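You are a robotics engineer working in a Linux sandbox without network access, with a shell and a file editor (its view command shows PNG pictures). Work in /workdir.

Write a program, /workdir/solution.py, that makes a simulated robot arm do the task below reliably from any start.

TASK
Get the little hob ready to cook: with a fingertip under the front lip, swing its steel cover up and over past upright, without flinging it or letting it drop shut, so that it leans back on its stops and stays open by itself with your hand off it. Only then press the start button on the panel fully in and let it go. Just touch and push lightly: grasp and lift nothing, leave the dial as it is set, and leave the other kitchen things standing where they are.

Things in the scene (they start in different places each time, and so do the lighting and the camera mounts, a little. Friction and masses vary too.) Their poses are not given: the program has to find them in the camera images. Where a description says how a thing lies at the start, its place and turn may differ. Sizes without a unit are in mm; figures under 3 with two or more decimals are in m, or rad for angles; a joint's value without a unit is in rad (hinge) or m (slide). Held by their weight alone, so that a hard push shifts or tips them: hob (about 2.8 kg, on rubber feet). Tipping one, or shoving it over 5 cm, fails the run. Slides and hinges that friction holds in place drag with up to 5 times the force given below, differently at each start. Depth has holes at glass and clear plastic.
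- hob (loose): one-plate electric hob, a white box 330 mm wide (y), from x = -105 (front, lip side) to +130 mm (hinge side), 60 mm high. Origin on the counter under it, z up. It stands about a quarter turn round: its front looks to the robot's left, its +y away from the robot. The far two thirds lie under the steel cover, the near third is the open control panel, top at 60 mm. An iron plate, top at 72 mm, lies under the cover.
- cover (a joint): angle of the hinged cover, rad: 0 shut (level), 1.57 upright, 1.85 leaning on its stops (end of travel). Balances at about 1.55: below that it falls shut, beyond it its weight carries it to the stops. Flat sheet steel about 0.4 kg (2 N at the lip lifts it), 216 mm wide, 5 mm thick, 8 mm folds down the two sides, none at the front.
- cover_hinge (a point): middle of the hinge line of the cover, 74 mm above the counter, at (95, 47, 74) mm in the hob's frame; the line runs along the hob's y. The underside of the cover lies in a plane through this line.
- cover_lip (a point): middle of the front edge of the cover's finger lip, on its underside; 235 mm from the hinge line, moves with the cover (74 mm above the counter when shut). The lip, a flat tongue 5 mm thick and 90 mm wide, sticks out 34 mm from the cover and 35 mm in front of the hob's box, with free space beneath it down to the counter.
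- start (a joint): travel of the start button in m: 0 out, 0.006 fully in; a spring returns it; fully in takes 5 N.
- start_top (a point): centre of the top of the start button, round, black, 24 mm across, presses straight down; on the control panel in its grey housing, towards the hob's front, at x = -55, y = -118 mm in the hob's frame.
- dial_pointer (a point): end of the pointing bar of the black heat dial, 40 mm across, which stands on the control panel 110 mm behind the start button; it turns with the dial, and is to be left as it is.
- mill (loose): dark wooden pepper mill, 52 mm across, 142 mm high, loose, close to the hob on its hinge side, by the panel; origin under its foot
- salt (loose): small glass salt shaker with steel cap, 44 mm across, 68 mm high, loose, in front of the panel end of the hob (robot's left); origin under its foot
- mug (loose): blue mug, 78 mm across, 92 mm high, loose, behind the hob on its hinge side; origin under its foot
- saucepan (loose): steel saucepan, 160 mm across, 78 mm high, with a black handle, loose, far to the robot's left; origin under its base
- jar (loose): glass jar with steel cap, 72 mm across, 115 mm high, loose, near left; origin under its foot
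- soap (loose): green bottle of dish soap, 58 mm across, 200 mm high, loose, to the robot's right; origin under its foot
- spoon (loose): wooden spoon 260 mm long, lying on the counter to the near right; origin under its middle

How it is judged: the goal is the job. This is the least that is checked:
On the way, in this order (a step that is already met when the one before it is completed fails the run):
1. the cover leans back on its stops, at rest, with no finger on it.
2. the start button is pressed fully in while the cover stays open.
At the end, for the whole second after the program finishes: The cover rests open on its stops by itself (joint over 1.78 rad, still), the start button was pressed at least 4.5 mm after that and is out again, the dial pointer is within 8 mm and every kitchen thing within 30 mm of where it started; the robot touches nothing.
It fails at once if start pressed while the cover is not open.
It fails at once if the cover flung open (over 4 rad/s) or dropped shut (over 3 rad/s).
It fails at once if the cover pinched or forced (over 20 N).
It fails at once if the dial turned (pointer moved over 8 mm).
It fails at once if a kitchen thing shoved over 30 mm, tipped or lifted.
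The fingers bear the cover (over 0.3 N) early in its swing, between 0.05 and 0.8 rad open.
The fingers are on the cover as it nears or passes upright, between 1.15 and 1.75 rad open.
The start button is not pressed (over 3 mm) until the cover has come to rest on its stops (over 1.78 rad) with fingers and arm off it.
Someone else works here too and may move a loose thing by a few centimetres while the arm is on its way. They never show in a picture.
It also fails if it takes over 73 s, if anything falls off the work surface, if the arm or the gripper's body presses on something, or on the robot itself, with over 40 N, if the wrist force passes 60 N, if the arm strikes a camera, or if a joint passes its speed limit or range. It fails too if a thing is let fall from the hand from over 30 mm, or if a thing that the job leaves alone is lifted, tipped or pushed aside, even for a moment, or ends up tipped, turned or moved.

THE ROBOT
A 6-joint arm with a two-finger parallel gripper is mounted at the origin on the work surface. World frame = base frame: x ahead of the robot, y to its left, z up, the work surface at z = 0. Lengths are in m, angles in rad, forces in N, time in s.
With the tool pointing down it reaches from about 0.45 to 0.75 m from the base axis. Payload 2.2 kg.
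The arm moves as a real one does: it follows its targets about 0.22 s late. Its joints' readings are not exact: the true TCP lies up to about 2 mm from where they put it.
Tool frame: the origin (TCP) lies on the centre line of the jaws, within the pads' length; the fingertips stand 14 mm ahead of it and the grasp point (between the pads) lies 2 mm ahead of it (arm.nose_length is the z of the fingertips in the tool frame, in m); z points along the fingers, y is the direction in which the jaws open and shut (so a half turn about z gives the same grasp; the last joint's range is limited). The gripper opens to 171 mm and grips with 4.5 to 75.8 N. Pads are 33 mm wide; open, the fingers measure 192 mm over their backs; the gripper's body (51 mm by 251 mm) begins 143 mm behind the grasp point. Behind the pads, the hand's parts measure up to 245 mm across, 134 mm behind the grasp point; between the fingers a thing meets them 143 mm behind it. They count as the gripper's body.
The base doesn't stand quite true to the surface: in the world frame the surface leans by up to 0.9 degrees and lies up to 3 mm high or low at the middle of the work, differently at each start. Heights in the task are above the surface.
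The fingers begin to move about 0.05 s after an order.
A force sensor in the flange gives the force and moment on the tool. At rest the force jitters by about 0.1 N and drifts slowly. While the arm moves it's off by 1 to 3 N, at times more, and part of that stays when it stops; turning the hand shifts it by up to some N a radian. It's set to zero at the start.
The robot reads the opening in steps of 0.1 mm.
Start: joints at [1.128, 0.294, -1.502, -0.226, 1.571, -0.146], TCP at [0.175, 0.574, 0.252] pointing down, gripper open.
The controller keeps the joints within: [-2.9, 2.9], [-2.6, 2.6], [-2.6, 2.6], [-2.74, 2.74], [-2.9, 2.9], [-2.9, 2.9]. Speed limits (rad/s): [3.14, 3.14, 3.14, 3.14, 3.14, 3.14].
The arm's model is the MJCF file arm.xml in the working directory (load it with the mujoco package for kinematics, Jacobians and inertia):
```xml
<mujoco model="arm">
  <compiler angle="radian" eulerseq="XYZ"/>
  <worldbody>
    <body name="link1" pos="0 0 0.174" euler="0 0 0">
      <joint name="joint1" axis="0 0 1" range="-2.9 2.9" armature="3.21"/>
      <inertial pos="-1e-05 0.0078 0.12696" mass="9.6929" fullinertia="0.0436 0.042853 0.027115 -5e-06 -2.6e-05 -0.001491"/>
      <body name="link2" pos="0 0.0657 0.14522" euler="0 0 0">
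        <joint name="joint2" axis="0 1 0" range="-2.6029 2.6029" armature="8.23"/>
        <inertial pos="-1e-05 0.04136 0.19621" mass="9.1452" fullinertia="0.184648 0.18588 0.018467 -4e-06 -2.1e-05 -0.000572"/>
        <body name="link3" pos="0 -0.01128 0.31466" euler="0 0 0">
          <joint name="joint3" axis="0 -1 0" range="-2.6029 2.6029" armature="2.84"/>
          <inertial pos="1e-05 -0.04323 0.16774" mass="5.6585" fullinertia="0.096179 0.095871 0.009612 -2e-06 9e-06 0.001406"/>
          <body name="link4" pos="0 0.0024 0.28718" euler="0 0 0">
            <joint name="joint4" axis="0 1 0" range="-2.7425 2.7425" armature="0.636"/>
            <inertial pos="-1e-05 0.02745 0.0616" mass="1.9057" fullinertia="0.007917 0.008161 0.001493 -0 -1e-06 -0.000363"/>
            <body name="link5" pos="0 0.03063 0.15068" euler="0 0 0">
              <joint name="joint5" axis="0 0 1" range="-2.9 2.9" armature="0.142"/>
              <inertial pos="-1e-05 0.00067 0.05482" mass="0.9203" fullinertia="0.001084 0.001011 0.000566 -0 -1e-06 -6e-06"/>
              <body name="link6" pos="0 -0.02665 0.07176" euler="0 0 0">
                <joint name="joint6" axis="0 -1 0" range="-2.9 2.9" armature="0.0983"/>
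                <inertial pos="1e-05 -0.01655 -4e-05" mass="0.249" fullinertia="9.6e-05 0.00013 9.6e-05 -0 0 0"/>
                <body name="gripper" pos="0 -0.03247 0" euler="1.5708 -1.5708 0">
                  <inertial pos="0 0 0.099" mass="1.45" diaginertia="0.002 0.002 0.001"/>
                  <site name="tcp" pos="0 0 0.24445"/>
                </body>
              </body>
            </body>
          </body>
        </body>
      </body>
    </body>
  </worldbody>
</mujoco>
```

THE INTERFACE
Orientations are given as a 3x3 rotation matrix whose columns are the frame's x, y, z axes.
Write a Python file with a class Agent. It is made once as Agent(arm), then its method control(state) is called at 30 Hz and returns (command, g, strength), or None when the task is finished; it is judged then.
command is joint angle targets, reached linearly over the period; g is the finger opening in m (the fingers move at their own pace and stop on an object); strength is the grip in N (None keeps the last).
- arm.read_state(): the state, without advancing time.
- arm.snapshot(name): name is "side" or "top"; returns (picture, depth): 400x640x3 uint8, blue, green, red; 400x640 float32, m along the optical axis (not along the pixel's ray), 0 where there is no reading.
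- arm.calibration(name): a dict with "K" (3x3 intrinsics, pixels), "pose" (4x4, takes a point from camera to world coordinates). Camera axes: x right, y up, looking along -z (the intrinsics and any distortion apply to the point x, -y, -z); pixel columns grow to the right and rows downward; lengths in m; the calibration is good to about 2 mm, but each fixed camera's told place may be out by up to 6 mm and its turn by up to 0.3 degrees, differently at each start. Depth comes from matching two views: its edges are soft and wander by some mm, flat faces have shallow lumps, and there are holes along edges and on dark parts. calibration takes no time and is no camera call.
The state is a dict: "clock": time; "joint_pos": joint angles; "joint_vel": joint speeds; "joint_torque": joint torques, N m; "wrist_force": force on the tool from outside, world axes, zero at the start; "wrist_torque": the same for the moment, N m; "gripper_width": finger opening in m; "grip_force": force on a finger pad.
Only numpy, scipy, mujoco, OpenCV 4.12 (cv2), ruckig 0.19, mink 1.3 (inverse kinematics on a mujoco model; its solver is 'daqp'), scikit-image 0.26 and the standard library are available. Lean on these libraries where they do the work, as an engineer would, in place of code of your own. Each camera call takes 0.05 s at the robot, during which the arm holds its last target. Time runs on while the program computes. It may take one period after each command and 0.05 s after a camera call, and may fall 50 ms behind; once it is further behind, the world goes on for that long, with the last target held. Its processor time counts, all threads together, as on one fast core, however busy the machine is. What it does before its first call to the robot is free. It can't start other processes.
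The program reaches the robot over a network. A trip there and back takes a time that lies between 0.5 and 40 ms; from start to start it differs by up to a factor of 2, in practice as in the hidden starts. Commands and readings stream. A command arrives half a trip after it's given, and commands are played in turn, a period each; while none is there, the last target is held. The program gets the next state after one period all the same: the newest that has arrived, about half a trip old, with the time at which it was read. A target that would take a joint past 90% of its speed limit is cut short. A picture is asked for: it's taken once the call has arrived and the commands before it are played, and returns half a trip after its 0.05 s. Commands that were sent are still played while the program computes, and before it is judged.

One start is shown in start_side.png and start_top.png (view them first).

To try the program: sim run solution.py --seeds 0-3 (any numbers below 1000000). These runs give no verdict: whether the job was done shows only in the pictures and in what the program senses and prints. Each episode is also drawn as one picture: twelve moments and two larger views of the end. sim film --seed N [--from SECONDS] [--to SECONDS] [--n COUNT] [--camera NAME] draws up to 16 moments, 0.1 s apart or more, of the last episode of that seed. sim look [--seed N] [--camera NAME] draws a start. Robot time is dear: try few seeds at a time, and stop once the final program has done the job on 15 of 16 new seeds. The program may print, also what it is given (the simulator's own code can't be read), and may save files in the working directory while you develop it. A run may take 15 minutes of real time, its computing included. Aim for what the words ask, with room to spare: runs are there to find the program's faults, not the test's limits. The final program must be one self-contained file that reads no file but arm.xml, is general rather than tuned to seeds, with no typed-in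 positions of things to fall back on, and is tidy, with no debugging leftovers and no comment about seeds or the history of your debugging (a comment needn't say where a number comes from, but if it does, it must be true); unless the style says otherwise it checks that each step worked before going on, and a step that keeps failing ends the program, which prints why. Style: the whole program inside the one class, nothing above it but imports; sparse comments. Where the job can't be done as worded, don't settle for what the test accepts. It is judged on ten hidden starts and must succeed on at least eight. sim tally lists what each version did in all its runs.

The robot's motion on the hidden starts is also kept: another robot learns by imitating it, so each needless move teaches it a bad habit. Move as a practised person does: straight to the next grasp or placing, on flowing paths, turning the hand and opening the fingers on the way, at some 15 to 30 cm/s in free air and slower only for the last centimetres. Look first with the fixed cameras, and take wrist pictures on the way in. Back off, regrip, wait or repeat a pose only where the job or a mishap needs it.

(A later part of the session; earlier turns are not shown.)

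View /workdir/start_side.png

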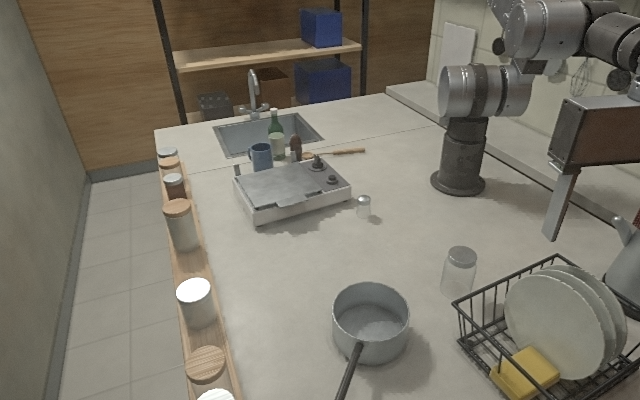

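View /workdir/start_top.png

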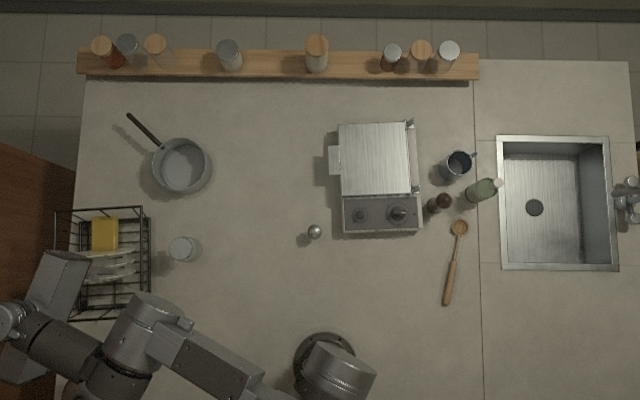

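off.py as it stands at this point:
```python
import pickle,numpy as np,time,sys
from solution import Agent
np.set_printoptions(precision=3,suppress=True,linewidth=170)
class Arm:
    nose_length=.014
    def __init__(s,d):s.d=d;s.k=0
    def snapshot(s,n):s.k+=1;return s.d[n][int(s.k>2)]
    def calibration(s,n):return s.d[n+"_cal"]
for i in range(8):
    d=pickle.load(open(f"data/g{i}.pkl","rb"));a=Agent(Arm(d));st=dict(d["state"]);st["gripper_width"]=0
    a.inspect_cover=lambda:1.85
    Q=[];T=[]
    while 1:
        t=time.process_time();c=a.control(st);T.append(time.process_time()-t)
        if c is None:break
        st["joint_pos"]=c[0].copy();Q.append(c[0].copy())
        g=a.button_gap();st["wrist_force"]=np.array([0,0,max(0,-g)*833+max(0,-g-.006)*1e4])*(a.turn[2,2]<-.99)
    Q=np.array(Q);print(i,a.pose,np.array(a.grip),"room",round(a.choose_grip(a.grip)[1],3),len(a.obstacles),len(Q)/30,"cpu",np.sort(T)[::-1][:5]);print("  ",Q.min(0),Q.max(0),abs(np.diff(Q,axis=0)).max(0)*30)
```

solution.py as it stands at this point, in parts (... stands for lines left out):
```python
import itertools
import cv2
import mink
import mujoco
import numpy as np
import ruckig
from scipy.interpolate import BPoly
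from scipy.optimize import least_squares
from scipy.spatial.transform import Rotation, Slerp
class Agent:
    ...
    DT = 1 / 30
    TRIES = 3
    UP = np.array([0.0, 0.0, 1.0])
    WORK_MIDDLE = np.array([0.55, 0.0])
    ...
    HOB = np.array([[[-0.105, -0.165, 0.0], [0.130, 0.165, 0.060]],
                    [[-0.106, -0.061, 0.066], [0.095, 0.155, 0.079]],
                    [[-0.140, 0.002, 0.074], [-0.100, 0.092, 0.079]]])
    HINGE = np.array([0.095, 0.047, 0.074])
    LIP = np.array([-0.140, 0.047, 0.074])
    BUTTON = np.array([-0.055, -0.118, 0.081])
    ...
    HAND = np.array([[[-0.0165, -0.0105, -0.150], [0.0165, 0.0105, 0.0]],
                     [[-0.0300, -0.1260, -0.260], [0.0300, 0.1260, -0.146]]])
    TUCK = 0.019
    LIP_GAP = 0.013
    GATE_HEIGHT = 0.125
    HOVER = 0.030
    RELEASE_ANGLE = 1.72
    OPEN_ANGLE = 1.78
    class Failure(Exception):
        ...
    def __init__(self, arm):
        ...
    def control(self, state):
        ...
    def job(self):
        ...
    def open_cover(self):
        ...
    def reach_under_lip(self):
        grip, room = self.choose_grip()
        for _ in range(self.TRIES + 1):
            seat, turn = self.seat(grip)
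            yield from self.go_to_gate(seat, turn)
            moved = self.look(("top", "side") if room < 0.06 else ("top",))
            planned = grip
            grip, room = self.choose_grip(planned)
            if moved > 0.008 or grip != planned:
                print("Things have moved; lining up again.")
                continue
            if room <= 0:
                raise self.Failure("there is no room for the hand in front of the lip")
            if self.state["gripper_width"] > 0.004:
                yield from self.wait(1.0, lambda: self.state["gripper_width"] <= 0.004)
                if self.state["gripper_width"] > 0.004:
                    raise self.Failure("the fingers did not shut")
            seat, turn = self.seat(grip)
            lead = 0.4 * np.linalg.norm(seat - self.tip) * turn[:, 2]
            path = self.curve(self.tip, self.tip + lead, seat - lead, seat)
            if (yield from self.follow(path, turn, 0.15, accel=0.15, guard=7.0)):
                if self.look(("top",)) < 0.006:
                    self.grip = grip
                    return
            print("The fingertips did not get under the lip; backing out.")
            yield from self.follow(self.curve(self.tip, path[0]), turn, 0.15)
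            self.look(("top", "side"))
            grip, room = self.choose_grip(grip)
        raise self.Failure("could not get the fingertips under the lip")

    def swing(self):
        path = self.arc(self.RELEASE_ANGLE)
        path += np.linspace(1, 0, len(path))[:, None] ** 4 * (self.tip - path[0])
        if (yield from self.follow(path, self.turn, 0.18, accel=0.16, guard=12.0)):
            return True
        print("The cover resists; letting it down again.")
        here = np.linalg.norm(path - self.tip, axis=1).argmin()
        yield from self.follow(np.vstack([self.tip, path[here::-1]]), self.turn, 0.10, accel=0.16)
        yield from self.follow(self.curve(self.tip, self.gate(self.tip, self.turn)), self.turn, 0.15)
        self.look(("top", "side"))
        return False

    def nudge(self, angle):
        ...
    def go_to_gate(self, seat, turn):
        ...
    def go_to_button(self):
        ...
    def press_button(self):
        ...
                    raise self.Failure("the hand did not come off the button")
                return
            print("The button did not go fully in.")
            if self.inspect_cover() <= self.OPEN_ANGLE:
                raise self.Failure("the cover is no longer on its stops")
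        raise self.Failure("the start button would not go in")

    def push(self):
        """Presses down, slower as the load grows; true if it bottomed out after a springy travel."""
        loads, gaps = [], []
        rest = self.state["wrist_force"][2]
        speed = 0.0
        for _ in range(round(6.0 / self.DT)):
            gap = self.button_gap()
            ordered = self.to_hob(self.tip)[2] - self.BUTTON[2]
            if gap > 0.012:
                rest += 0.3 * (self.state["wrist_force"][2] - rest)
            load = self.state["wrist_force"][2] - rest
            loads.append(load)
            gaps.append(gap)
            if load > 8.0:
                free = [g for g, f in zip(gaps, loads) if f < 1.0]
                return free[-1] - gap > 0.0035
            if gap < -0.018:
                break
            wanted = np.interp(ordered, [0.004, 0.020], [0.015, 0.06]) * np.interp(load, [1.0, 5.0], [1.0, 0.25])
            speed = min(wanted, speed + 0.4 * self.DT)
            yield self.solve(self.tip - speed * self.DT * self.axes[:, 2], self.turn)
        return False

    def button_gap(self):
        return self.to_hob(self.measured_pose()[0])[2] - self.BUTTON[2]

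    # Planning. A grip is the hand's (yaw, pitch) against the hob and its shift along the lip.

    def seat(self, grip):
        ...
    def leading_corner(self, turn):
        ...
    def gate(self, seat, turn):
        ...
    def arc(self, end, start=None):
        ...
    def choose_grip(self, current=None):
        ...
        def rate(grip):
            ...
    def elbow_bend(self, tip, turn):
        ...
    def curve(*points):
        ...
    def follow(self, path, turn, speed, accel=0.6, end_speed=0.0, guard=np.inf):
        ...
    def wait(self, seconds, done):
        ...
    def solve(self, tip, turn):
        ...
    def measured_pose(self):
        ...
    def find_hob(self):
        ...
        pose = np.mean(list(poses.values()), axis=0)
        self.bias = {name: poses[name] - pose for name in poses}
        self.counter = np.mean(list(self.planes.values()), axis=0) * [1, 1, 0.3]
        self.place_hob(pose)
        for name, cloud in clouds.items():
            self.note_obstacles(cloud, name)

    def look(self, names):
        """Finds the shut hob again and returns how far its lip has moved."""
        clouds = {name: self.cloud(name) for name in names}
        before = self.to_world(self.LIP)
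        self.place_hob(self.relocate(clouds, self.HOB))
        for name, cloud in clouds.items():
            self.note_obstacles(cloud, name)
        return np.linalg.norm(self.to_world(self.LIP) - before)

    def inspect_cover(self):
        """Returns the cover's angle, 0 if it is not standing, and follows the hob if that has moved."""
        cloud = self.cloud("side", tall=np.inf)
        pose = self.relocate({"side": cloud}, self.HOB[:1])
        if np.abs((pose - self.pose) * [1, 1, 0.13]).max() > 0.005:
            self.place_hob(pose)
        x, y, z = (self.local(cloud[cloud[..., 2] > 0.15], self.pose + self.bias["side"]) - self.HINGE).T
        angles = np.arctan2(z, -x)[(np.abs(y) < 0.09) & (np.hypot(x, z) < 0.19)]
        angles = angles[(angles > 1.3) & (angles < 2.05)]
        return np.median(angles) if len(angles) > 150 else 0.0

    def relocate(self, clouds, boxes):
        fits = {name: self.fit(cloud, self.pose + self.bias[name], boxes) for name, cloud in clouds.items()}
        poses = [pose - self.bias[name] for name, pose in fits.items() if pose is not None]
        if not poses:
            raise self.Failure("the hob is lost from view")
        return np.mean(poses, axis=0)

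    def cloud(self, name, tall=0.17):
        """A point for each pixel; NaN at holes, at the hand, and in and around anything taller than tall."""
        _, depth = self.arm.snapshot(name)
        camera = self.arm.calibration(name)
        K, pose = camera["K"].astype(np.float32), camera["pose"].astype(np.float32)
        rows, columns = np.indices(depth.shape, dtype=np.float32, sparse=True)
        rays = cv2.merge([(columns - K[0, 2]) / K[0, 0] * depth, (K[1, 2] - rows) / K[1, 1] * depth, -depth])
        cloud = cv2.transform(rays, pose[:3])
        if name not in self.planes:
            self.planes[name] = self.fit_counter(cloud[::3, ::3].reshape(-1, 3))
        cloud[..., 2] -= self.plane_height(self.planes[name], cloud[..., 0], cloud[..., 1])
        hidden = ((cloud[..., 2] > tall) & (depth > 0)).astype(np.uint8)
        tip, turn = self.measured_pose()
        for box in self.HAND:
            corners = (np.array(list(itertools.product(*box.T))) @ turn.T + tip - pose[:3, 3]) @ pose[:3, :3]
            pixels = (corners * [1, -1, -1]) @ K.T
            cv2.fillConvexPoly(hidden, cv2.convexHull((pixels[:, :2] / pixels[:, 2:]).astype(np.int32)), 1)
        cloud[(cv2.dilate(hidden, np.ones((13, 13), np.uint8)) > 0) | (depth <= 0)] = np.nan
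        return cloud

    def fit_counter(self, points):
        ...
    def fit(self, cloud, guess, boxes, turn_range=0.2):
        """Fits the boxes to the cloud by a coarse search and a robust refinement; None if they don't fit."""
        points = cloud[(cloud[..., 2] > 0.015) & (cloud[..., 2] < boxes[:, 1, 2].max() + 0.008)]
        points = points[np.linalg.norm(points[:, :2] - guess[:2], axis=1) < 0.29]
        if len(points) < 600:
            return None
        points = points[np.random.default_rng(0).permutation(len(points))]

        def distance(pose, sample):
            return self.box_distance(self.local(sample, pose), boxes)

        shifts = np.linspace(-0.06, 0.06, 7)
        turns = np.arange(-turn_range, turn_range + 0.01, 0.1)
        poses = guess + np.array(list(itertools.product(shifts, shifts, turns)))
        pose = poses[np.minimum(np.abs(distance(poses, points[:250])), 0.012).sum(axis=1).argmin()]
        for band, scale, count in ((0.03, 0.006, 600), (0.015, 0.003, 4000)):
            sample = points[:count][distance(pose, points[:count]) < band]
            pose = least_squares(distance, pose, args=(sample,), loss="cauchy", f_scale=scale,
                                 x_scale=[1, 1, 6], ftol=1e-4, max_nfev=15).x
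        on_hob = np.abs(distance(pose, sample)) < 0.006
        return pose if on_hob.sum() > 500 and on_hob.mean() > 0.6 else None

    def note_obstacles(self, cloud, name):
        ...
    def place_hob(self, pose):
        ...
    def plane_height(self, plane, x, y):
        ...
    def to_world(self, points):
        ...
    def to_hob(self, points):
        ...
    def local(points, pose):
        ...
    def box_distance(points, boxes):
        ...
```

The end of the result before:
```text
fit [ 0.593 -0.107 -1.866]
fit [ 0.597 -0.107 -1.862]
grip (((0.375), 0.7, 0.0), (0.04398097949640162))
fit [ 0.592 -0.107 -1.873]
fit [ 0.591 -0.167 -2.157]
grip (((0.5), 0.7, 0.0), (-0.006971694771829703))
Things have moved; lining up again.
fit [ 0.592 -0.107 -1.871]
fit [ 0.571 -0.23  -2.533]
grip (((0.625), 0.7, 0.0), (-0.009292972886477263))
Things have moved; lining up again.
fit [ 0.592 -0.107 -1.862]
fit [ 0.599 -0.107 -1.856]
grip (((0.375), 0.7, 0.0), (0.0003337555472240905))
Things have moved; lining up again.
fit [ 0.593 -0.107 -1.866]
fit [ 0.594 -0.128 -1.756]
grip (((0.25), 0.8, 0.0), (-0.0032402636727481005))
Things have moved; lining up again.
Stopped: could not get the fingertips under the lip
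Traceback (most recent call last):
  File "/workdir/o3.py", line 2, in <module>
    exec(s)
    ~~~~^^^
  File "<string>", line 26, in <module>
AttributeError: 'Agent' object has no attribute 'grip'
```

```bash
cd /workdir; python3 - <<'E'
s=open("solution.py").read()
old=s[s.index("        points = cloud[(cloud[..., 2] > 0.015)"):s.index("        for band, scale, count")]
new='''        around = cloud[np.hypot(cloud[..., 0] - guess[0], cloud[..., 1] - guess[1]) < 0.29]
        around = around[np.random.default_rng(0).permutation(len(around))]
        points = around[(around[:, 2] > 0.015) & (around[:, 2] < boxes[:, 1, 2].max() + 0.008)]
        bare = around[around[:, 2] < 0.008][:500] * [1, 1, 0] + 0.03 * self.UP
        if len(points) < 600:
            return None

        def distance(pose, sample):
            return self.box_distance(self.local(sample, pose), boxes)

        shifts = np.linspace(-0.06, 0.06, 7)
        turns = np.arange(-turn_range, turn_range + 0.01, 0.1)
        poses = guess + np.array(list(itertools.product(shifts, shifts, turns)))
        misfit = np.minimum(np.abs(distance(poses, points[:250])), 0.012).sum(axis=1)
        over_bare_counter = np.clip(-self.box_distance(self.local(bare, poses), boxes[:1]), 0, 0.024).sum(axis=1)
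        pose = poses[(misfit + over_bare_counter).argmin()]
'''
s=s.replace(old,new)
s=s.replace('''self.look(("top", "side") if room < 0.06 else ("top",))''','self.look(crowded=room < 0.035)')
s=s.replace('self.look(("top",))','self.look()').replace('self.look(("top", "side"))','self.look()')
s=s.replace('''    def look(self, names):
        """Finds the shut hob again and returns how far its lip has moved."""
        clouds = {name: self.cloud(name) for name in names}
''','''    def look(self, crowded=False):
        """Finds the shut hob again and returns how far its lip has moved."""
        clouds = {name: self.cloud(name) for name in (("top", "side") if crowded else ("top",))}
''').replace("self.relocate(clouds, self.HOB)",'self.relocate("top", clouds["top"], self.HOB)').replace('self.relocate({"side": cloud}, ','self.relocate("side", cloud, ')
old=s[s.index("    def relocate("):s.index("    def cloud(")]
s=s.replace(old,'''    def relocate(self, name, cloud, boxes):
        pose = self.fit(cloud, self.pose + self.bias[name], boxes)
        if pose is None:
            raise self.Failure("the hob is lost from view")
        return pose - self.bias[name]

''')
open("solution.py","w").write(s)
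E
OMP_NUM_THREADS=1 OPENBLAS_NUM_THREADS=1 python3 off.py
cat > tail.py <<'E'

import pickle, os
Base = Agent
class Spy:
    def __init__(s, arm): s.a=arm; s.nose_length=arm.nose_length; s.shots=[]
    def snapshot(s,n):
        r=s.a.snapshot(n); s.shots.append((n,r,s.a.calibration(n),dict(s.agent.state))); return r
    def calibration(s,n): return s.a.calibration(n)
class Agent(Base):
    def __init__(s, arm):
        s.spy=Spy(arm); s.spy.agent=s; super().__init__(s.spy); s.log=[]
    def look(s,*a,**k):
        r=super().look(*a,**k); print("look t=%.2f moved %.1f"%(s.state["clock"],r*1e3), s.pose.round(3)); return r
    def choose_grip(s,*a):
        r=super().choose_grip(*a)
        if not a: print("grip",np.round(r[0],3),"room %.3f"%r[1],s.pose.round(3),s.bias["top"].round(4))
        return r
    def relocate(s,n,*a):
        r=super().relocate(n,*a)
        if n=="side": print("side shift",((r-s.pose)*1e3).round(1))
        return r
    def inspect_cover(s):
        r=super().inspect_cover(); print("cover t=%.2f %.3f"%(s.state["clock"],r)); return r
    def control(s, st):
        c=super().control(st)
        s.log.append((dict(st),None if c is None else c[0].copy(),s.to_hob(s.tip),s.to_hob(s.measured_pose()[0])))
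        if c is None:
            os.makedirs("logs",exist_ok=True); k=len(os.listdir("logs")); print("log",k)
            pickle.dump(dict(log=s.log,shots=s.spy.shots),open("logs/%d.pkl"%k,"wb"))
        return c
E
cat solution.py tail.py > dev.py; sim run dev.py --seeds 1-1
```

```text
Done: the cover is open and start was pressed.
0 [ 0.606 -0.14  -1.933] [0.5 0.7 0. ] room 0.034 5810 12.633333333333333 cpu [0.078 0.018 0.017 0.001 0.001]
   [-0.268  0.166 -2.107 -1.113  0.71  -2.048] [ 1.128  1.108 -0.829  0.393  1.58  -0.146] [0.438 0.602 0.577 0.864 1.136 0.544]
Done: the cover is open and start was pressed.
1 [ 0.574 -0.034 -1.294] [0.  0.7 0. ] room 0.084 2774 11.933333333333334 cpu [0.08  0.02  0.019 0.001 0.001]
   [-0.226 -0.032 -2.35  -0.977  0.705 -2.076] [ 1.128  0.871 -1.098  0.299  1.571 -0.146] [0.519 0.814 0.599 0.85  1.157 0.621]
Done: the cover is open and start was pressed.
2 [ 0.593  0.002 -1.777] [0.5 0.7 0. ] room 0.036 7665 12.133333333333333 cpu [0.079 0.021 0.019 0.001 0.001]
   [-0.027  0.088 -2.209 -1.075  0.709 -1.958] [ 1.128  1.049 -0.735  0.413  1.583 -0.146] [0.396 0.586 0.784 0.854 1.155 0.588]
Done: the cover is open and start was pressed.
3 [ 0.595 -0.107 -1.862] [0.375 0.7   0.   ] room 0.043 5912 12.5 cpu [0.081 0.018 0.017 0.001 0.001]
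   [-0.215  0.122 -2.169 -0.9    0.699 -1.883] [ 1.128  1.068 -0.543  0.542  1.571 -0.146] [0.436 0.607 0.759 0.856 1.159 0.536]
Done: the cover is open and start was pressed.
4 [ 0.599 -0.173 -1.314] [0.  0.7 0. ] room 0.091 2793 12.333333333333334 cpu [0.068 0.02  0.019 0.001 0.001]
   [-0.491  0.087 -2.225 -1.307  0.696 -2.311] [ 1.127  0.984 -1.318  0.22   1.577 -0.146] [0.541 0.939 0.578 1.16  1.105 0.58 ]
Done: the cover is open and start was pressed.
5 [ 0.551 -0.054 -1.743] [0.25 0.7  0.  ] room 0.072 5406 12.166666666666666 cpu [0.071 0.021 0.02  0.001 0.001]
   [-0.165 -0.049 -2.377 -0.971  0.714 -1.819] [ 1.128  0.94  -0.659  0.523  1.584 -0.146] [0.422 0.618 0.787 0.773 1.168 0.541]
Done: the cover is open and start was pressed.
6 [ 0.581  0.14  -1.534] [ 0.25  0.9  -0.02] room 0.023 9523 11.633333333333333 cpu [0.073 0.025 0.018 0.001 0.001]
   [ 0.207  0.094 -2.203 -0.932  0.909 -1.657] [ 1.128  0.975 -0.631  0.384  1.58  -0.146] [0.378 0.693 0.96  0.673 0.927 0.664]
Done: the cover is open and start was pressed.
7 [ 0.569 -0.099 -1.668] [0.125 0.7   0.   ] room 0.085 4877 12.3 cpu [0.067 0.02  0.017 0.001 0.001]
   [-0.262  0.002 -2.317 -0.935  0.7   -1.863] [ 1.128  0.951 -0.622  0.557  1.571 -0.146] [0.432 0.675 0.764 0.797 1.168 0.528]
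seed 1: ran (13.63 s, 0.1 s of it while the program computed)
  peaks (forces smoothed over 0.04 s; joint_speed as a share of its limit): {'wrist_N': 38.51, 'joint_speed': 0.34}
  printed:
    grip [0.  0.7 0. ] room 0.079 [ 0.574 -0.035 -1.276] [-0.0002  0.0038  0.0083]
    look t=2.64 moved 1.1 [ 0.574 -0.034 -1.285]
    look t=4.27 moved 1.0 [ 0.573 -0.034 -1.284]
    side shift [ 0.8 -1.4  7.5]
    cover t=9.70 1.858
    Done: the cover is open and start was pressed.
    log 0
seed 1 drawn, picture: /workdir/pics/film_9_1.png
1 run
```

```bash
cd /workdir; cat > pl.py <<'E'
import pickle,numpy as np,sys
np.set_printoptions(precision=1,suppress=True,linewidth=170)
L=pickle.load(open(f"logs/{sys.argv[1]}.pkl","rb"))["log"]
t0,t1,k=float(sys.argv[2]),float(sys.argv[3]),int(sys.argv[4])
for s,c,a,b in L[::k]:
    if t0<=s["clock"]<=t1:print("%.2f"%s["clock"],a*1e3,b*1e3,s["wrist_force"],"%.0f"%(s["gripper_width"]*1e3))
E
python3 pl.py 0 0 9.6 4; echo; python3 pl.py 0 9.6 20 1
```

View /workdir/pics/film_9_1.png

```text
0.00 [-695.3 -211.9  226.8] [-695.3 -211.9  226.7] [0. 0. 0.] 171
0.34 [-693.6 -211.   227.9] [-695.2 -212.   226.7] [0.1 0.  0.7] 166
0.47 [-685.9 -206.5  232.9] [-694.1 -212.8  225.6] [-0.2  1.1 -0. ] 150
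0.61 [-669.8 -196.8  241.2] [-690.9 -210.9  227.9] [ 0.   1.2 -1. ] 134
0.74 [-644.9 -181.   249.8] [-681.2 -205.1  233.5] [-1.3  1.8 -1.7] 117
0.88 [-613.7 -160.2  255.5] [-664.1 -193.6  242.2] [-1.2  1.2 -0.1] 100
1.01 [-581.1 -138.1  257. ] [-639.2 -176.7  250.4] [-1.5 -0.4  1.3] 83
1.14 [-548.7 -115.9  255.1] [-609.5 -156.2  256.2] [-2.   1.2 -0.5] 66
1.27 [-516.4  -93.8  250.5] [-577.9 -134.4  257.6] [1.  2.8 2.2] 49
1.41 [-484.2  -72.2  243.6] [-545.7 -112.5  255.2] [1.9 2.4 0.8] 32
1.54 [-452.2  -51.1  234.6] [-513.5  -90.8  250.1] [0.9 3.  2.1] 15
1.68 [-420.3  -30.8  223.8] [-481.3  -69.5  242.7] [-1.   4.7  2.1] 2
1.81 [-388.3  -11.6  211.2] [-449.3  -48.8  233.2] [-0.1  6.2  3.2] 1
1.94 [-356.4    6.4  196.7] [-417.2  -29.   221.8] [3.7 7.6 1.2] 1
2.08 [-324.5   22.5  180.3] [-385.6   -9.6  209.3] [2.5 6.5 1.7] 1
2.21 [-293.6   35.5  162.2] [-353.9    8.2  194.4] [2.7 9.  0.5] 1
2.34 [-268.6   43.2  145.7] [-322.3   23.9  177.6] [1.3 8.5 1.8] 1
2.48 [-252.    46.3  133.4] [-293.    35.5  159.9] [ 1.4  7.1 -0. ] 1
2.61 [-240.9   47.   124.4] [-269.4   42.1  144.3] [0.9 7.5 2. ] 1
2.80 [-229.7   45.2  115.4] [-247.2   43.7  129. ] [0.8 7.  1.2] 1
2.93 [-217.1   45.4  104.8] [-238.9   45.6  123.2] [-0.1  7.9  2.6] 1
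3.07 [-202.7   45.7   92.6] [-228.2   46.   114.4] [-0.1  7.8  1.3] 1
3.20 [-187.7   46.    79.9] [-215.6   46.4  103.7] [2.1 7.6 0.4] 1
3.33 [-173.9   46.4   68.1] [-201.3   46.9   91.6] [-0.5  7.8 -0. ] 1
3.47 [-162.    46.7   58. ] [-186.9   47.2   79.2] [1.  7.5 1.5] 1
3.60 [-152.1   46.9   49.6] [-173.4   47.5   67.8] [ 1.2  7.  -0.6] 1
3.73 [-144.1   46.9   42.9] [-161.8   47.7   57.9] [1.4 8.  0.3] 1
3.87 [-138.1   47.    37.8] [-152.    47.9   49.7] [0.3 7.4 0.4] 1
4.00 [-134.    47.    34.4] [-144.2   48.    43.1] [0.3 7.8 0.1] 1
4.13 [-131.9   47.    32.6] [-138.3   47.8   38.3] [1.3 7.3 0.9] 1
4.27 [-130.9   47.6   32.4] [-133.8   47.9   34.8] [1.2 7.2 1.1] 1
4.47 [-131.    47.6   33.9] [-131.6   47.8   33. ] [0.3 7.5 0.5] 1
4.60 [-131.2   47.6   38.2] [-131.3   47.8   33. ] [0.8 7.4 0.8] 1
4.73 [-131.4   47.5   45.3] [-131.2   47.2   34.2] [0.9 7.6 0.6] 1
4.87 [-131.4   47.5   55.1] [-131.2   47.4   39.4] [1.5 7.2 1. ] 1
5.00 [-131.    47.4   67.7] [-131.3   47.5   47.2] [0.1 6.4 1.1] 1
5.13 [-130.1   47.3   83.1] [-131.7   47.    56.6] [ 2.8  8.  -1.2] 1
5.27 [-127.6   47.3  101.1] [-131.1   47.1   69.7] [ 1.5  7.7 -3. ] 1
5.40 [-122.8   47.2  121.4] [-129.7   47.1   85.4] [ 0.4  6.2 -2.2] 1
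5.53 [-115.2   47.2  143.5] [-126.7   47.   103.7] [ 2.2  7.8 -1.4] 1
5.67 [-105.1   47.1  164.9] [-121.5   46.8  124. ] [ 2.   7.  -2.2] 1
5.80 [-92.6  47.1 185. ] [-113.7   46.6  145.3] [ 2.   7.6 -2.4] 1
5.93 [-77.7  47.1 203.4] [-103.4   46.5  166.3] [ 1.5  7.9 -2. ] 1
6.07 [-59.7  47.  218.8] [-90.8  46.6 186.1] [0.1 7.2 0.8] 1
6.20 [-40.  47. 232.] [-75.4  47.6 204.8] [-2.2 11.3  1.3] 1
6.33 [-19.   47.  242.9] [-57.6  48.  220.8] [-0.6 10.1  0. ] 1
6.47 [  3.1  47.  251.4] [-37.8  48.  234. ] [0.5 9.6 0.4] 1
6.60 [ 25.7  47.  257.2] [-16.6  47.9 245. ] [0.2 9.8 0.8] 1
6.73 [ 46.1  47.  261.7] [  5.8  47.8 253.7] [0.1 7.2 2.5] 1
6.87 [ 64.1  47.  264.4] [ 27.8  47.7 260.6] [2.  9.7 1.6] 1
7.00 [ 79.5  47.  265.3] [ 47.9  47.4 264.8] [1.  7.9 1.8] 1
7.13 [ 92.1  47.  265.2] [ 65.7  47.1 267.2] [0.2 9.3 2.9] 1
7.27 [101.9  47.  264.6] [ 80.8  46.4 267.2] [0.6 6.4 1.1] 1
7.40 [108.9  47.  263.9] [ 92.7  46.6 266.2] [0.8 6.8 1.3] 1
7.53 [113.2  47.  263.3] [101.9  46.7 264.7] [0.5 7.2 0.8] 1
7.67 [114.7  47.  263.1] [108.5  46.9 263.9] [1.3 6.1 1. ] 1
7.80 [114.2  47.  263.1] [112.4  46.9 263.4] [0.9 7.2 2.3] 1
7.93 [109.   46.6 263. ] [113.8  47.  263.2] [1.2 7.  1.4] 1
8.07 [ 97.2  43.9 262.3] [113.1  47.1 263.2] [0.7 7.5 1.5] 1
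8.20 [ 80.1  36.  259.9] [106.3  45.9 262.3] [1.6 8.1 0.3] 1
8.33 [ 59.1  21.4 255. ] [ 93.4  42.  261.1] [1.4 6.6 1.1] 1
8.47 [ 35.6   0.  246.5] [ 75.9  33.2 258.3] [1.9 7.2 0.5] 1
8.60 [ 12.2 -25.5 234.2] [ 55.2  18.2 253. ] [ 0.7  9.1 -0.1] 1
8.73 [ -8.8 -51.5 218.6] [ 32.6  -2.7 245. ] [3.1 6.  0.5] 1
8.87 [-27.2 -76.5 198.8] [ 11.5 -27.5 233.7] [0.5 4.5 1.4] 1
9.00 [-41.5 -97.2 175.4] [ -8.  -53.3 218. ] [1.3 3.7 0.7] 1
9.13 [ -49.9 -110.1  152.3] [-25.  -77.4 198.2] [1.2 4.1 2.6] 1
9.27 [ -53.7 -116.   132.8] [-38.4 -96.6 175.4] [ 1.3  3.8 -0.4] 1
9.40 [ -54.9 -117.8  119.1] [ -46.9 -108.6  153.8] [ 0.7  3.6 -1.3] 1
9.53 [ -55.  -118.   112.1] [ -51.4 -114.4  135.8] [ 0.8  3.4 -0.5] 1

9.60 [ -55.  -118.   111.1] [ -52.7 -116.   128.5] [1.7 3.9 0.3] 1
9.63 [ -55. -118.  111.] [ -53.2 -116.6  125.4] [ 1.1  2.5 -0.1] 1
9.67 [ -55. -118.  111.] [ -53.5 -117.   122.8] [ 2.8  2.4 -0.3] 1
9.70 [ -55.  -118.   110.6] [ -53.9 -117.1  120.5] [2.8 3.2 0.5] 1
9.79 [ -55.  -118.   109.7] [ -54.4 -117.4  115.9] [1.4 2.  0.6] 1
9.82 [ -55.  -118.   108.3] [ -54.6 -117.5  114.9] [2.1 3.  0.2] 1
9.86 [ -55.  -118.   106.6] [ -54.7 -117.6  114. ] [ 1.9  2.6 -0.2] 1
9.89 [ -55.  -118.   104.6] [ -54.6 -117.5  113.5] [ 1.8  2.7 -0.3] 1
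9.93 [ -55.  -118.   102.6] [ -54.6 -117.3  113. ] [ 1.3  3.  -0. ] 1
9.96 [ -55.  -118.   100.6] [ -54.5 -117.1  112.5] [ 1.5  2.5 -0.1] 1
9.99 [ -55.  -118.    98.6] [ -54.4 -116.9  111.8] [ 1.7  2.7 -0.3] 1
10.03 [ -55.  -118.    96.8] [ -54.4 -116.9  110.7] [2.3 2.7 0.7] 1
10.06 [ -55.  -118.    95.2] [ -54.4 -116.9  109.3] [3.  3.3 1.2] 1
10.09 [ -55.  -118.    93.8] [ -54.5 -117.1  107.5] [3.2 2.9 0.5] 1
10.12 [ -55.  -118.    92.4] [ -54.6 -117.3  105.6] [2.7 2.8 1.3] 1
10.16 [ -55.  -118.    91.2] [ -54.7 -117.6  103.6] [2.3 2.4 1.1] 1
10.19 [ -55.  -118.    90.2] [ -54.9 -117.8  101.5] [3.1 3.9 1.1] 1
10.22 [ -55.  -118.    89.2] [ -55.  -118.    99.6] [ 2.6  2.5 -0.1] 1
10.26 [ -55.  -118.    88.3] [ -55.  -118.1   97.9] [2.8 2.6 0.8] 1
10.29 [ -55.  -118.    87.5] [ -55.1 -118.1   96.2] [3.4 2.3 0.2] 1
10.32 [ -55.  -118.    86.7] [ -55.1 -118.2   94.7] [2.7 2.2 0.7] 1
10.36 [ -55.  -118.    86.1] [ -55.  -118.2   93.4] [2.9 2.7 0.4] 1
10.39 [ -55.  -118.    85.5] [ -55.  -118.1   92.2] [2.4 2.8 0.2] 1
10.43 [ -55.  -118.    84.9] [ -55.  -118.1   91.1] [2.3 3.  0.7] 1
10.46 [ -55.  -118.    84.4] [ -55.  -118.1   90.1] [2.8 3.2 0.7] 1
10.49 [ -55.  -118.    83.9] [ -55.  -118.    89.2] [3.  3.2 0.5] 1
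10.53 [ -55.  -118.    83.4] [ -55.  -118.    88.4] [2.3 3.1 0.3] 1
10.56 [ -55.  -118.    82.9] [ -54.9 -117.9   87.7] [ 2.2  3.  -0.5] 1
10.59 [ -55.  -118.    82.4] [ -55.  -117.9   86.9] [ 2.8  3.2 -0.2] 1
10.62 [ -55.  -118.    81.9] [ -54.9 -117.9   86.3] [ 3.2  2.8 -0.8] 1
10.66 [ -55.  -118.    81.4] [ -54.9 -117.9   85.7] [2.3 2.9 0.2] 1
10.69 [ -55.  -118.    80.9] [ -54.9 -117.9   85.1] [ 2.2  2.6 -0.1] 1
10.72 [ -55.  -118.    80.4] [ -54.9 -117.8   84.6] [ 2.4  2.6 -0.2] 1
10.76 [ -55.  -118.    79.9] [ -54.9 -117.8   84.1] [ 2.2  2.9 -0.3] 1
10.79 [ -55.  -118.    79.4] [ -54.9 -117.8   83.5] [2.5 3.1 0.5] 1
10.82 [ -55.  -118.    78.9] [ -54.9 -117.8   83. ] [2.4 3.6 0.4] 1
10.86 [ -55.  -118.    78.4] [ -54.9 -117.8   82.5] [2.7 3.6 0.6] 1
10.89 [ -55.  -118.    77.9] [ -54.9 -117.8   82. ] [2.9 3.3 0.2] 1
10.93 [ -55.  -118.    77.4] [ -54.9 -117.9   81.4] [ 2.8  2.9 -0. ] 1
10.96 [ -55.  -118.    76.9] [ -54.9 -117.8   80.9] [2.1 3.4 1.7] 1
10.99 [ -55.  -118.    76.5] [ -54.9 -117.9   80.4] [1.6 3.2 2. ] 1
11.03 [ -55. -118.   76.] [ -54.9 -117.8   79.9] [1.3 3.5 2.1] 1
11.06 [ -55.  -118.    75.6] [ -54.9 -117.8   79.4] [0.7 3.7 2.5] 1
11.09 [ -55.  -118.    75.2] [ -54.9 -117.8   78.9] [0.6 3.3 2.6] 1
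11.12 [ -55.  -118.    74.8] [ -54.9 -117.8   78.5] [1.  3.7 2.3] 1
11.16 [ -55.  -118.    74.4] [ -54.9 -117.9   77.9] [0.8 3.3 2.6] 1
11.19 [ -55.  -118.    74.1] [ -54.9 -117.8   77.5] [0.3 3.6 3.9] 1
11.22 [ -55.  -118.    73.9] [ -54.9 -117.8   77.1] [-0.1  3.2  3.7] 1
11.26 [ -55.  -118.    73.6] [ -54.9 -117.8   76.6] [0.2 3.2 4.1] 1
11.29 [ -55.  -118.    73.3] [ -54.9 -117.8   76.2] [-0.   2.9  4.1] 1
11.32 [ -55.  -118.    73.1] [ -54.9 -117.8   75.8] [-0.1  3.5  4.4] 1
11.36 [ -55.  -118.    72.9] [ -54.9 -117.8   75.4] [0.2 3.4 4.7] 1
11.39 [ -55.  -118.    72.7] [ -54.9 -117.8   75. ] [0.3 3.3 4.7] 1
11.43 [ -55.  -118.    72.7] [ -54.9 -117.8   74.8] [-4.5  4.4 12. ] 1
11.46 [ -55.  -118.    72.8] [ -54.8 -117.7   74.7] [-8.4  5.  17.5] 1
11.49 [ -55.  -118.    73.1] [ -54.8 -117.6   74.6] [-12.    5.7  22.6] 1
11.53 [ -55.  -118.    73.7] [ -54.8 -117.6   74.5] [-14.9   6.3  26.8] 1
11.56 [ -55.  -118.    74.7] [ -54.7 -117.5   74.4] [-17.2   7.   30.1] 1
11.59 [ -55.  -118.    76.1] [ -54.7 -117.5   74.4] [-18.6   7.2  32.1] 1
11.62 [ -55.  -118.    78.1] [ -54.7 -117.5   74.4] [-19.    7.4  32.5] 1
11.66 [ -55.  -118.    80.7] [ -54.7 -117.5   74.4] [-18.7   7.3  32.3] 1
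11.69 [ -55.  -118.1   83.9] [ -54.7 -117.5   74.4] [-17.6   7.1  30.9] 1
11.72 [ -55.  -118.1   87.4] [ -54.8 -117.6   74.5] [-11.4   5.5  23.6] 1
11.76 [ -55.  -118.1   91.3] [ -54.9 -117.8   74.8] [-0.8  3.7  9.6] 1
11.79 [ -55.  -118.1   95.4] [ -54.9 -117.9   75.5] [5.  2.6 3. ] 1
11.82 [ -55.  -118.1   99.7] [ -54.9 -117.9   76.8] [4.2 2.5 3.1] 1
11.86 [ -55.1 -118.2  104. ] [ -55.  -117.9   78.6] [4.3 2.1 2.8] 1
11.89 [ -55.1 -118.2  108.3] [ -55.1 -118.3   80.6] [4.1 3.4 1.6] 1
11.93 [ -55.1 -118.2  112.4] [ -55.6 -119.1   82.6] [ 2.8  2.4 -0.3] 1
11.96 [ -55.1 -118.2  116.3] [ -56.1 -119.8   84.9] [ 2.8  3.  -0.9] 1
11.99 [ -55.1 -118.2  119.8] [ -56.1 -120.    88.1] [ 2.7  1.9 -1.9] 1
12.03 [ -55.1 -118.2  123. ] [ -55.9 -119.8   91.9] [ 3.6  2.  -0.6] 1
12.06 [ -55.1 -118.3  125.6] [ -55.8 -119.4   96. ] [ 2.8  3.3 -0.2] 1
12.09 [ -55.1 -118.3  127.6] [ -55.6 -119.2  100.1] [ 3.3  3.2 -1.4] 1
12.12 [ -55.1 -118.3  129. ] [ -55.5 -119.   104.2] [ 3.2  3.2 -1.2] 1
12.16 [ -55.1 -118.3  130. ] [ -55.4 -118.8  108.1] [ 3.   3.3 -1. ] 1
12.19 [ -55.1 -118.3  130.6] [ -55.3 -118.7  111.8] [1.4 4.1 0.9] 1
12.22 [ -55.1 -118.3  130.9] [ -55.2 -118.5  115.3] [1.4 4.2 1.8] 1
12.26 [ -55.1 -118.3  131. ] [ -55.2 -118.4  118.3] [2.2 3.8 0.5] 1
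12.29 [ -55.1 -118.3  131. ] [ -55.1 -118.4  121. ] [2.5 2.9 1.2] 1
12.32 [ -55.1 -118.3  131. ] [ -55.1 -118.3  123.2] [3.  2.1 0.1] 1
```

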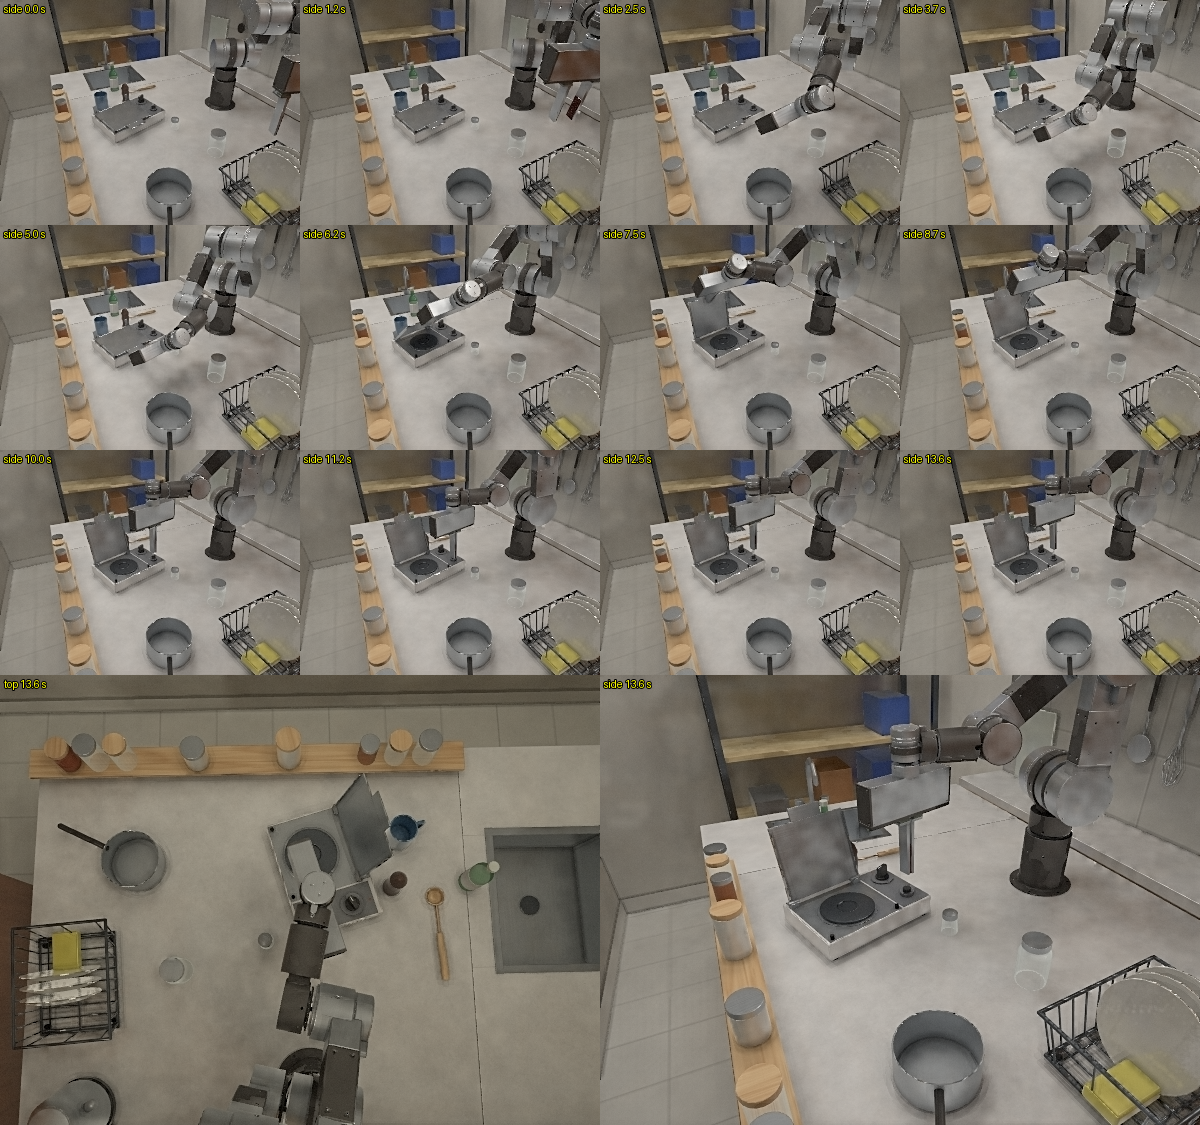

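```bash
cd /workdir; python3 - <<'E'
s=open("solution.py").read()
old=s[s.index("    def push(self)"):s.index("    def button_gap")]
new='''    def push(self):
        """Presses down; true if the button gave way by its travel and then met its stop."""
        forces, gaps = [], []
        speed, rest, touch = 0.0, self.state["wrist_force"][2], self.button_gap()
        for _ in range(round(8.0 / self.DT)):
            forces.append(self.state["wrist_force"][2])
            gaps.append(self.button_gap())
            if gaps[-1] > 0.009:
                rest = np.median(forces[-12:])
            if forces[-1] - rest > 7.0:
                yield self.solve(self.measured_pose()[0], self.turn)
                return touch - gaps[-1] > 0.0045
            if np.median(forces[-3:]) - rest < 0.9:
                touch = np.median(gaps[-3:])
            if gaps[-1] < -0.016:
                break
            # The arm lags, so the target must be creeping by the time it nears the button's stop.
            ordered = self.to_hob(self.tip)[2] - self.BUTTON[2]
            creep_from = min(touch, 0.009) - 0.0052
            speed = min(np.clip((ordered - creep_from) / 0.07, 0.002, 0.08), speed + 0.5 * self.DT)
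            yield self.solve(self.tip - speed * self.DT * self.axes[:, 2], self.turn)
        return False

'''
s=s.replace(old,new)
s=s.replace("0.15, accel=0.15, guard=7.0","0.16, accel=0.2, guard=7.0").replace("0.18, accel=0.16, guard=12.0","0.18, accel=0.2, guard=12.0").replace("0.10, accel=0.16","0.10, accel=0.2")
open("solution.py","w").write(s)
E
cat solution.py tail.py > dev.py; sim run dev.py --seeds 5-6; python3 pl.py 1 9 20 1 | head -90
```

```text
seed 5: ran (13.77 s, 0.1 s of it while the program computed)
  peaks (forces smoothed over 0.04 s; joint_speed as a share of its limit): {'wrist_N': 13.28, 'joint_speed': 0.35}
  printed:
    grip [0.25 0.7  0.  ] room 0.074 [ 0.55  -0.053 -1.742] [ 0.0002 -0.0004 -0.0068]
    look t=2.88 moved 1.2 [ 0.55  -0.054 -1.737]
    look t=4.38 moved 2.6 [ 0.55  -0.053 -1.724]
    side shift [ -0.4   0.1 -21.2]
    cover t=9.57 1.877
    Done: the cover is open and start was pressed.
    log 2
seed 6: ran (14.03 s, 0.11 s of it while the program computed)
  peaks (forces smoothed over 0.04 s; joint_speed as a share of its limit): {'wrist_N': 12.19, 'joint_speed': 0.35}
  printed:
    grip [0.125 0.7   0.   ] room 0.083 [ 0.568 -0.099 -1.664] [ 0.0013 -0.0031  0.0027]
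    look t=3.02 moved 1.1 [ 0.567 -0.099 -1.676]
    look t=4.51 moved 1.1 [ 0.568 -0.098 -1.672]
    side shift [ 1.2 -1.2  8.1]
    cover t=9.70 1.856
    Done: the cover is open and start was pressed.
    log 1
seed 5 drawn, picture: /workdir/pics/film_11_5.png
seed 6 drawn, picture: /workdir/pics/film_11_6.png
2 run
9.00 [-41.4 -96.9 175.3] [ -8.9 -52.2 217.6] [-0.9  0.4  1.7] 1
9.03 [ -44.1 -100.9  169.3] [-13.4 -58.7 212.8] [-0.8 -0.7  1.4] 1
9.07 [ -46.3 -104.4  163.5] [-17.7 -64.9 207.8] [-1.3 -0.8  0.1] 1
9.10 [ -48.2 -107.4  157.8] [-21.8 -70.9 202.7] [-2.4  0.  -1. ] 1
9.13 [ -49.8 -109.9  152.2] [-25.7 -76.4 197.5] [-2.9 -1.   0.7] 1
9.17 [ -51.1 -111.9  146.9] [-29.3 -81.7 192. ] [-3.5 -0.7  1.3] 1
9.20 [ -52.2 -113.6  141.9] [-32.7 -86.6 186.5] [-2.1 -1.8  2.2] 1
9.23 [ -53.  -114.9  137.1] [-35.8 -91.  180.9] [-2.4 -3.   0.5] 1
9.27 [ -53.6 -115.9  132.7] [-38.6 -95.1 175.3] [-2.2 -1.5 -1.7] 1
9.30 [ -54.1 -116.6  128.7] [-41.2 -98.8 169.6] [-0.4 -0.2  0.5] 1
9.33 [ -54.4 -117.2  125.1] [ -43.4 -102.   164.1] [-0.3 -1.  -0.9] 1
9.37 [ -54.7 -117.5  121.9] [ -45.3 -104.8  158.7] [-0.1 -0.4 -0.9] 1
9.40 [ -54.8 -117.8  119.1] [ -47.  -107.2  153.7] [-0.9  0.  -1.4] 1
9.43 [ -54.9 -117.9  116.7] [ -48.4 -109.   149. ] [-1.3  0.3 -0.8] 1
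9.47 [ -55.  -118.   114.7] [ -49.6 -110.6  144.5] [-2.5  0.3  0.1] 1
9.50 [ -55.  -118.   113.2] [ -50.6 -112.   140.1] [-2.6 -0.2 -1. ] 1
9.53 [ -55.  -118.   112.1] [ -51.4 -113.1  135.9] [-2.3 -0.   1.3] 1
9.57 [ -55.  -118.   111.5] [ -52.1 -114.1  132.1] [-1.5  0.6 -0.6] 1
9.60 [ -55.  -118.   111.1] [ -52.6 -114.9  128.7] [-2.2  0.4  0.1] 1
9.63 [ -55. -118.  111.] [ -53.  -115.5  125.6] [-1.7 -0.2 -0.6] 1
9.67 [ -55. -118.  111.] [ -53.3 -116.   123. ] [-1.5  0.3 -0.5] 1
9.70 [ -55.  -118.   110.4] [ -53.7 -116.3  120.8] [-2.1  0.3 -0.6] 1
9.79 [ -55.  -118.   109.3] [ -54.4 -116.8  116.3] [-1.8  0.1  0.4] 1
9.82 [ -55.  -118.   107.7] [ -54.6 -117.   115.2] [-2.2  0.1  0.3] 1
9.86 [ -55.  -118.   105.4] [ -54.6 -117.1  114.4] [-2.1  1.  -0.3] 1
9.89 [ -55.  -118.   102.8] [ -54.7 -117.1  113.7] [-2.5  1.  -0. ] 1
9.93 [ -55.  -118.   100.1] [ -54.7 -116.9  113.2] [-2.9  1.1  0.6] 1
9.96 [ -55.  -118.    97.4] [ -54.7 -116.7  112.7] [-2.8  0.8  0.5] 1
9.99 [ -55.  -118.    94.8] [ -54.7 -116.4  111.8] [-2.3  1.2  0.5] 1
10.03 [ -55.  -118.    92.1] [ -54.8 -116.4  110.4] [-1.7  0.8  0.9] 1
10.06 [ -55.  -118.    89.4] [ -54.7 -116.4  108.6] [-2.6  1.2  1.4] 1
10.09 [ -55.  -118.    87.2] [ -54.8 -116.6  106.4] [-2.7  1.3  2.1] 1
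10.12 [ -55.  -118.    86.1] [ -54.8 -117.   103.9] [-1.5  0.4  1.8] 1
10.16 [ -55.  -118.    85.5] [ -54.8 -117.3  101.2] [-1.2  0.   1.6] 1
10.19 [ -55.  -118.    85.1] [ -54.9 -117.6   98.5] [-1.9  0.4  0.3] 1
10.22 [ -55. -118.   85.] [ -54.9 -117.8   95.9] [-2.3 -0.2  1.1] 1
10.26 [ -55.  -118.    84.9] [ -54.9 -118.1   93.4] [-1.3  0.3 -0.3] 1
10.29 [ -55.  -118.    84.8] [ -54.9 -118.4   91.1] [-2.  -0.1 -0.1] 1
10.32 [ -55.  -118.    84.8] [ -55.  -118.6   89.3] [-2.9  0.3 -0.8] 1
10.36 [ -55.  -118.    84.4] [ -55.  -118.7   87.9] [-3.   0.6 -0.1] 1
10.39 [ -55.  -118.    83.6] [ -55.  -118.6   87. ] [-3.1 -0.1 -0.8] 1
10.43 [ -55.  -118.    82.7] [ -55.  -118.4   86.4] [-2.8  0.1  0. ] 1
10.46 [ -55. -118.   82.] [ -55.  -118.2   86.1] [-2.4  0.5  0.3] 1
10.49 [ -55.  -118.    81.5] [ -54.9 -117.9   86. ] [-2.2  0.9  0.4] 1
10.53 [ -55.  -118.    81.2] [ -54.9 -117.6   85.8] [-1.9  0.8  0.7] 1
10.56 [ -55.  -118.    80.9] [ -54.9 -117.4   85.5] [-2.1  0.4  1.1] 1
10.59 [ -55.  -118.    80.6] [ -54.9 -117.3   85. ] [-2.3 -0.2  1.1] 1
10.62 [ -55.  -118.    80.3] [ -54.9 -117.4   84.4] [-2.1  0.4  1. ] 1
10.66 [ -55.  -118.    79.8] [ -54.9 -117.6   83.7] [-2.6 -0.2  1.1] 1
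10.69 [ -55.  -118.    79.1] [ -55.  -117.8   82.9] [-3.1 -0.1  0.6] 1
10.72 [ -55.  -118.    78.5] [ -55.  -117.8   82.4] [-3.3  0.4  2.1] 1
10.76 [ -55.  -118.    78.1] [ -55.  -117.8   82. ] [-4.6  0.1  2.6] 1
10.79 [ -55.  -118.    77.9] [ -55.  -117.8   81.6] [-4.1  0.4  2.6] 1
10.82 [ -55.  -118.    77.8] [ -55.  -117.8   81.1] [-3.9  0.6  2.7] 1
10.86 [ -55.  -118.    77.8] [ -55.  -117.8   80.6] [-4.1  0.6  3.6] 1
10.89 [ -55.  -118.    77.7] [ -55.  -117.8   80.1] [-4.3  0.6  3.6] 1
10.93 [ -55.  -118.    77.6] [ -55.  -117.8   79.6] [-4.2  0.5  3.8] 1
10.96 [ -55.  -118.    77.6] [ -55.  -117.8   79.2] [-4.5  0.6  3.8] 1
10.99 [ -55.  -118.    77.5] [ -55.  -117.8   79. ] [-4.5  0.7  3.7] 1
11.03 [ -55.  -118.    77.4] [ -55.  -117.8   78.7] [-4.9  0.8  4.4] 1
11.06 [ -55.  -118.    77.4] [ -55.  -117.8   78.5] [-4.6  0.7  4.1] 1
11.09 [ -55.  -118.    77.3] [ -55.  -117.8   78.3] [-4.7  0.7  4.3] 1
11.12 [ -55.  -118.    77.2] [ -55.  -117.8   78.2] [-4.6  0.3  4.5] 1
11.16 [ -55.  -118.    77.2] [ -55.  -117.8   78. ] [-4.3  0.6  4.6] 1
11.19 [ -55.  -118.    77.1] [ -55.  -117.8   77.9] [-4.4  0.3  4.4] 1
11.22 [ -55. -118.   77.] [ -55.  -117.8   77.8] [-4.2  0.5  4.6] 1
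11.26 [ -55. -118.   77.] [ -55.  -117.8   77.8] [-4.1  0.6  4.5] 1
11.29 [ -55.  -118.    76.9] [ -55.  -117.8   77.6] [-4.2  0.4  5. ] 1
11.32 [ -55.  -118.    76.8] [ -55.  -117.8   77.6] [-4.2  0.6  5.1] 1
11.36 [ -55.  -118.    76.8] [ -55.  -117.8   77.5] [-4.2  0.4  4.9] 1
11.39 [ -55.  -118.    76.7] [ -55.  -117.8   77.4] [-4.5  0.5  5.1] 1
11.43 [ -55.  -118.    76.6] [ -55.  -117.8   77.4] [-4.6  0.5  5.1] 1
11.46 [ -55.  -118.    76.6] [ -55.  -117.8   77.3] [-4.3  0.6  5.4] 1
11.49 [ -55.  -118.    76.5] [ -55.  -117.8   77.2] [-4.   0.6  5.5] 1
11.53 [ -55.  -118.    76.4] [ -55.  -117.8   77.1] [-3.9  0.6  5.2] 1
11.56 [ -55.  -118.    76.4] [ -55.  -117.8   77.1] [-3.9  0.5  5.5] 1
11.59 [ -55.  -118.    76.3] [ -55.  -117.8   77. ] [-4.   0.4  5.3] 1
11.62 [ -55.  -118.    76.2] [ -55.  -117.8   76.9] [-3.8  0.5  5.1] 1
11.66 [ -55.  -118.    76.2] [ -55.  -117.8   76.8] [-3.6  0.2  5.2] 1
11.69 [ -55.  -118.    76.1] [ -55.  -117.8   76.8] [-3.4  0.1  5.6] 1
11.72 [ -55. -118.   76.] [ -55.  -117.8   76.7] [-3.6  0.5  5.6] 1
11.76 [ -55. -118.   76.] [ -55.  -117.8   76.6] [-3.7  0.9  5.9] 1
11.79 [ -55.  -118.    75.9] [ -55.  -117.8   76.6] [-5.   0.7  7.4] 1
11.82 [ -55.  -117.8   76.6] [ -55.  -117.8   76.6] [-5.6  1.   8.6] 1
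11.86 [ -55.  -117.8   76.6] [ -55.  -117.8   76.5] [-6.5  1.   9.9] 1
11.89 [ -55.  -117.8   76.7] [ -55.  -117.8   76.5] [-7.4  1.4 10.6] 1
11.93 [ -55.  -117.8   77. ] [ -55.  -117.7   76.5] [-7.6  1.2 11.5] 1
11.96 [ -55.  -117.8   77.6] [ -55.  -117.7   76.5] [-7.7  1.3 11. ] 1
11.99 [ -55.  -117.8   78.6] [ -55.  -117.8   76.5] [-7.9  1.3 11.3] 1
12.03 [ -55.  -117.8   80.1] [ -55.  -117.7   76.5] [-7.9  1.5 11.3] 1
```

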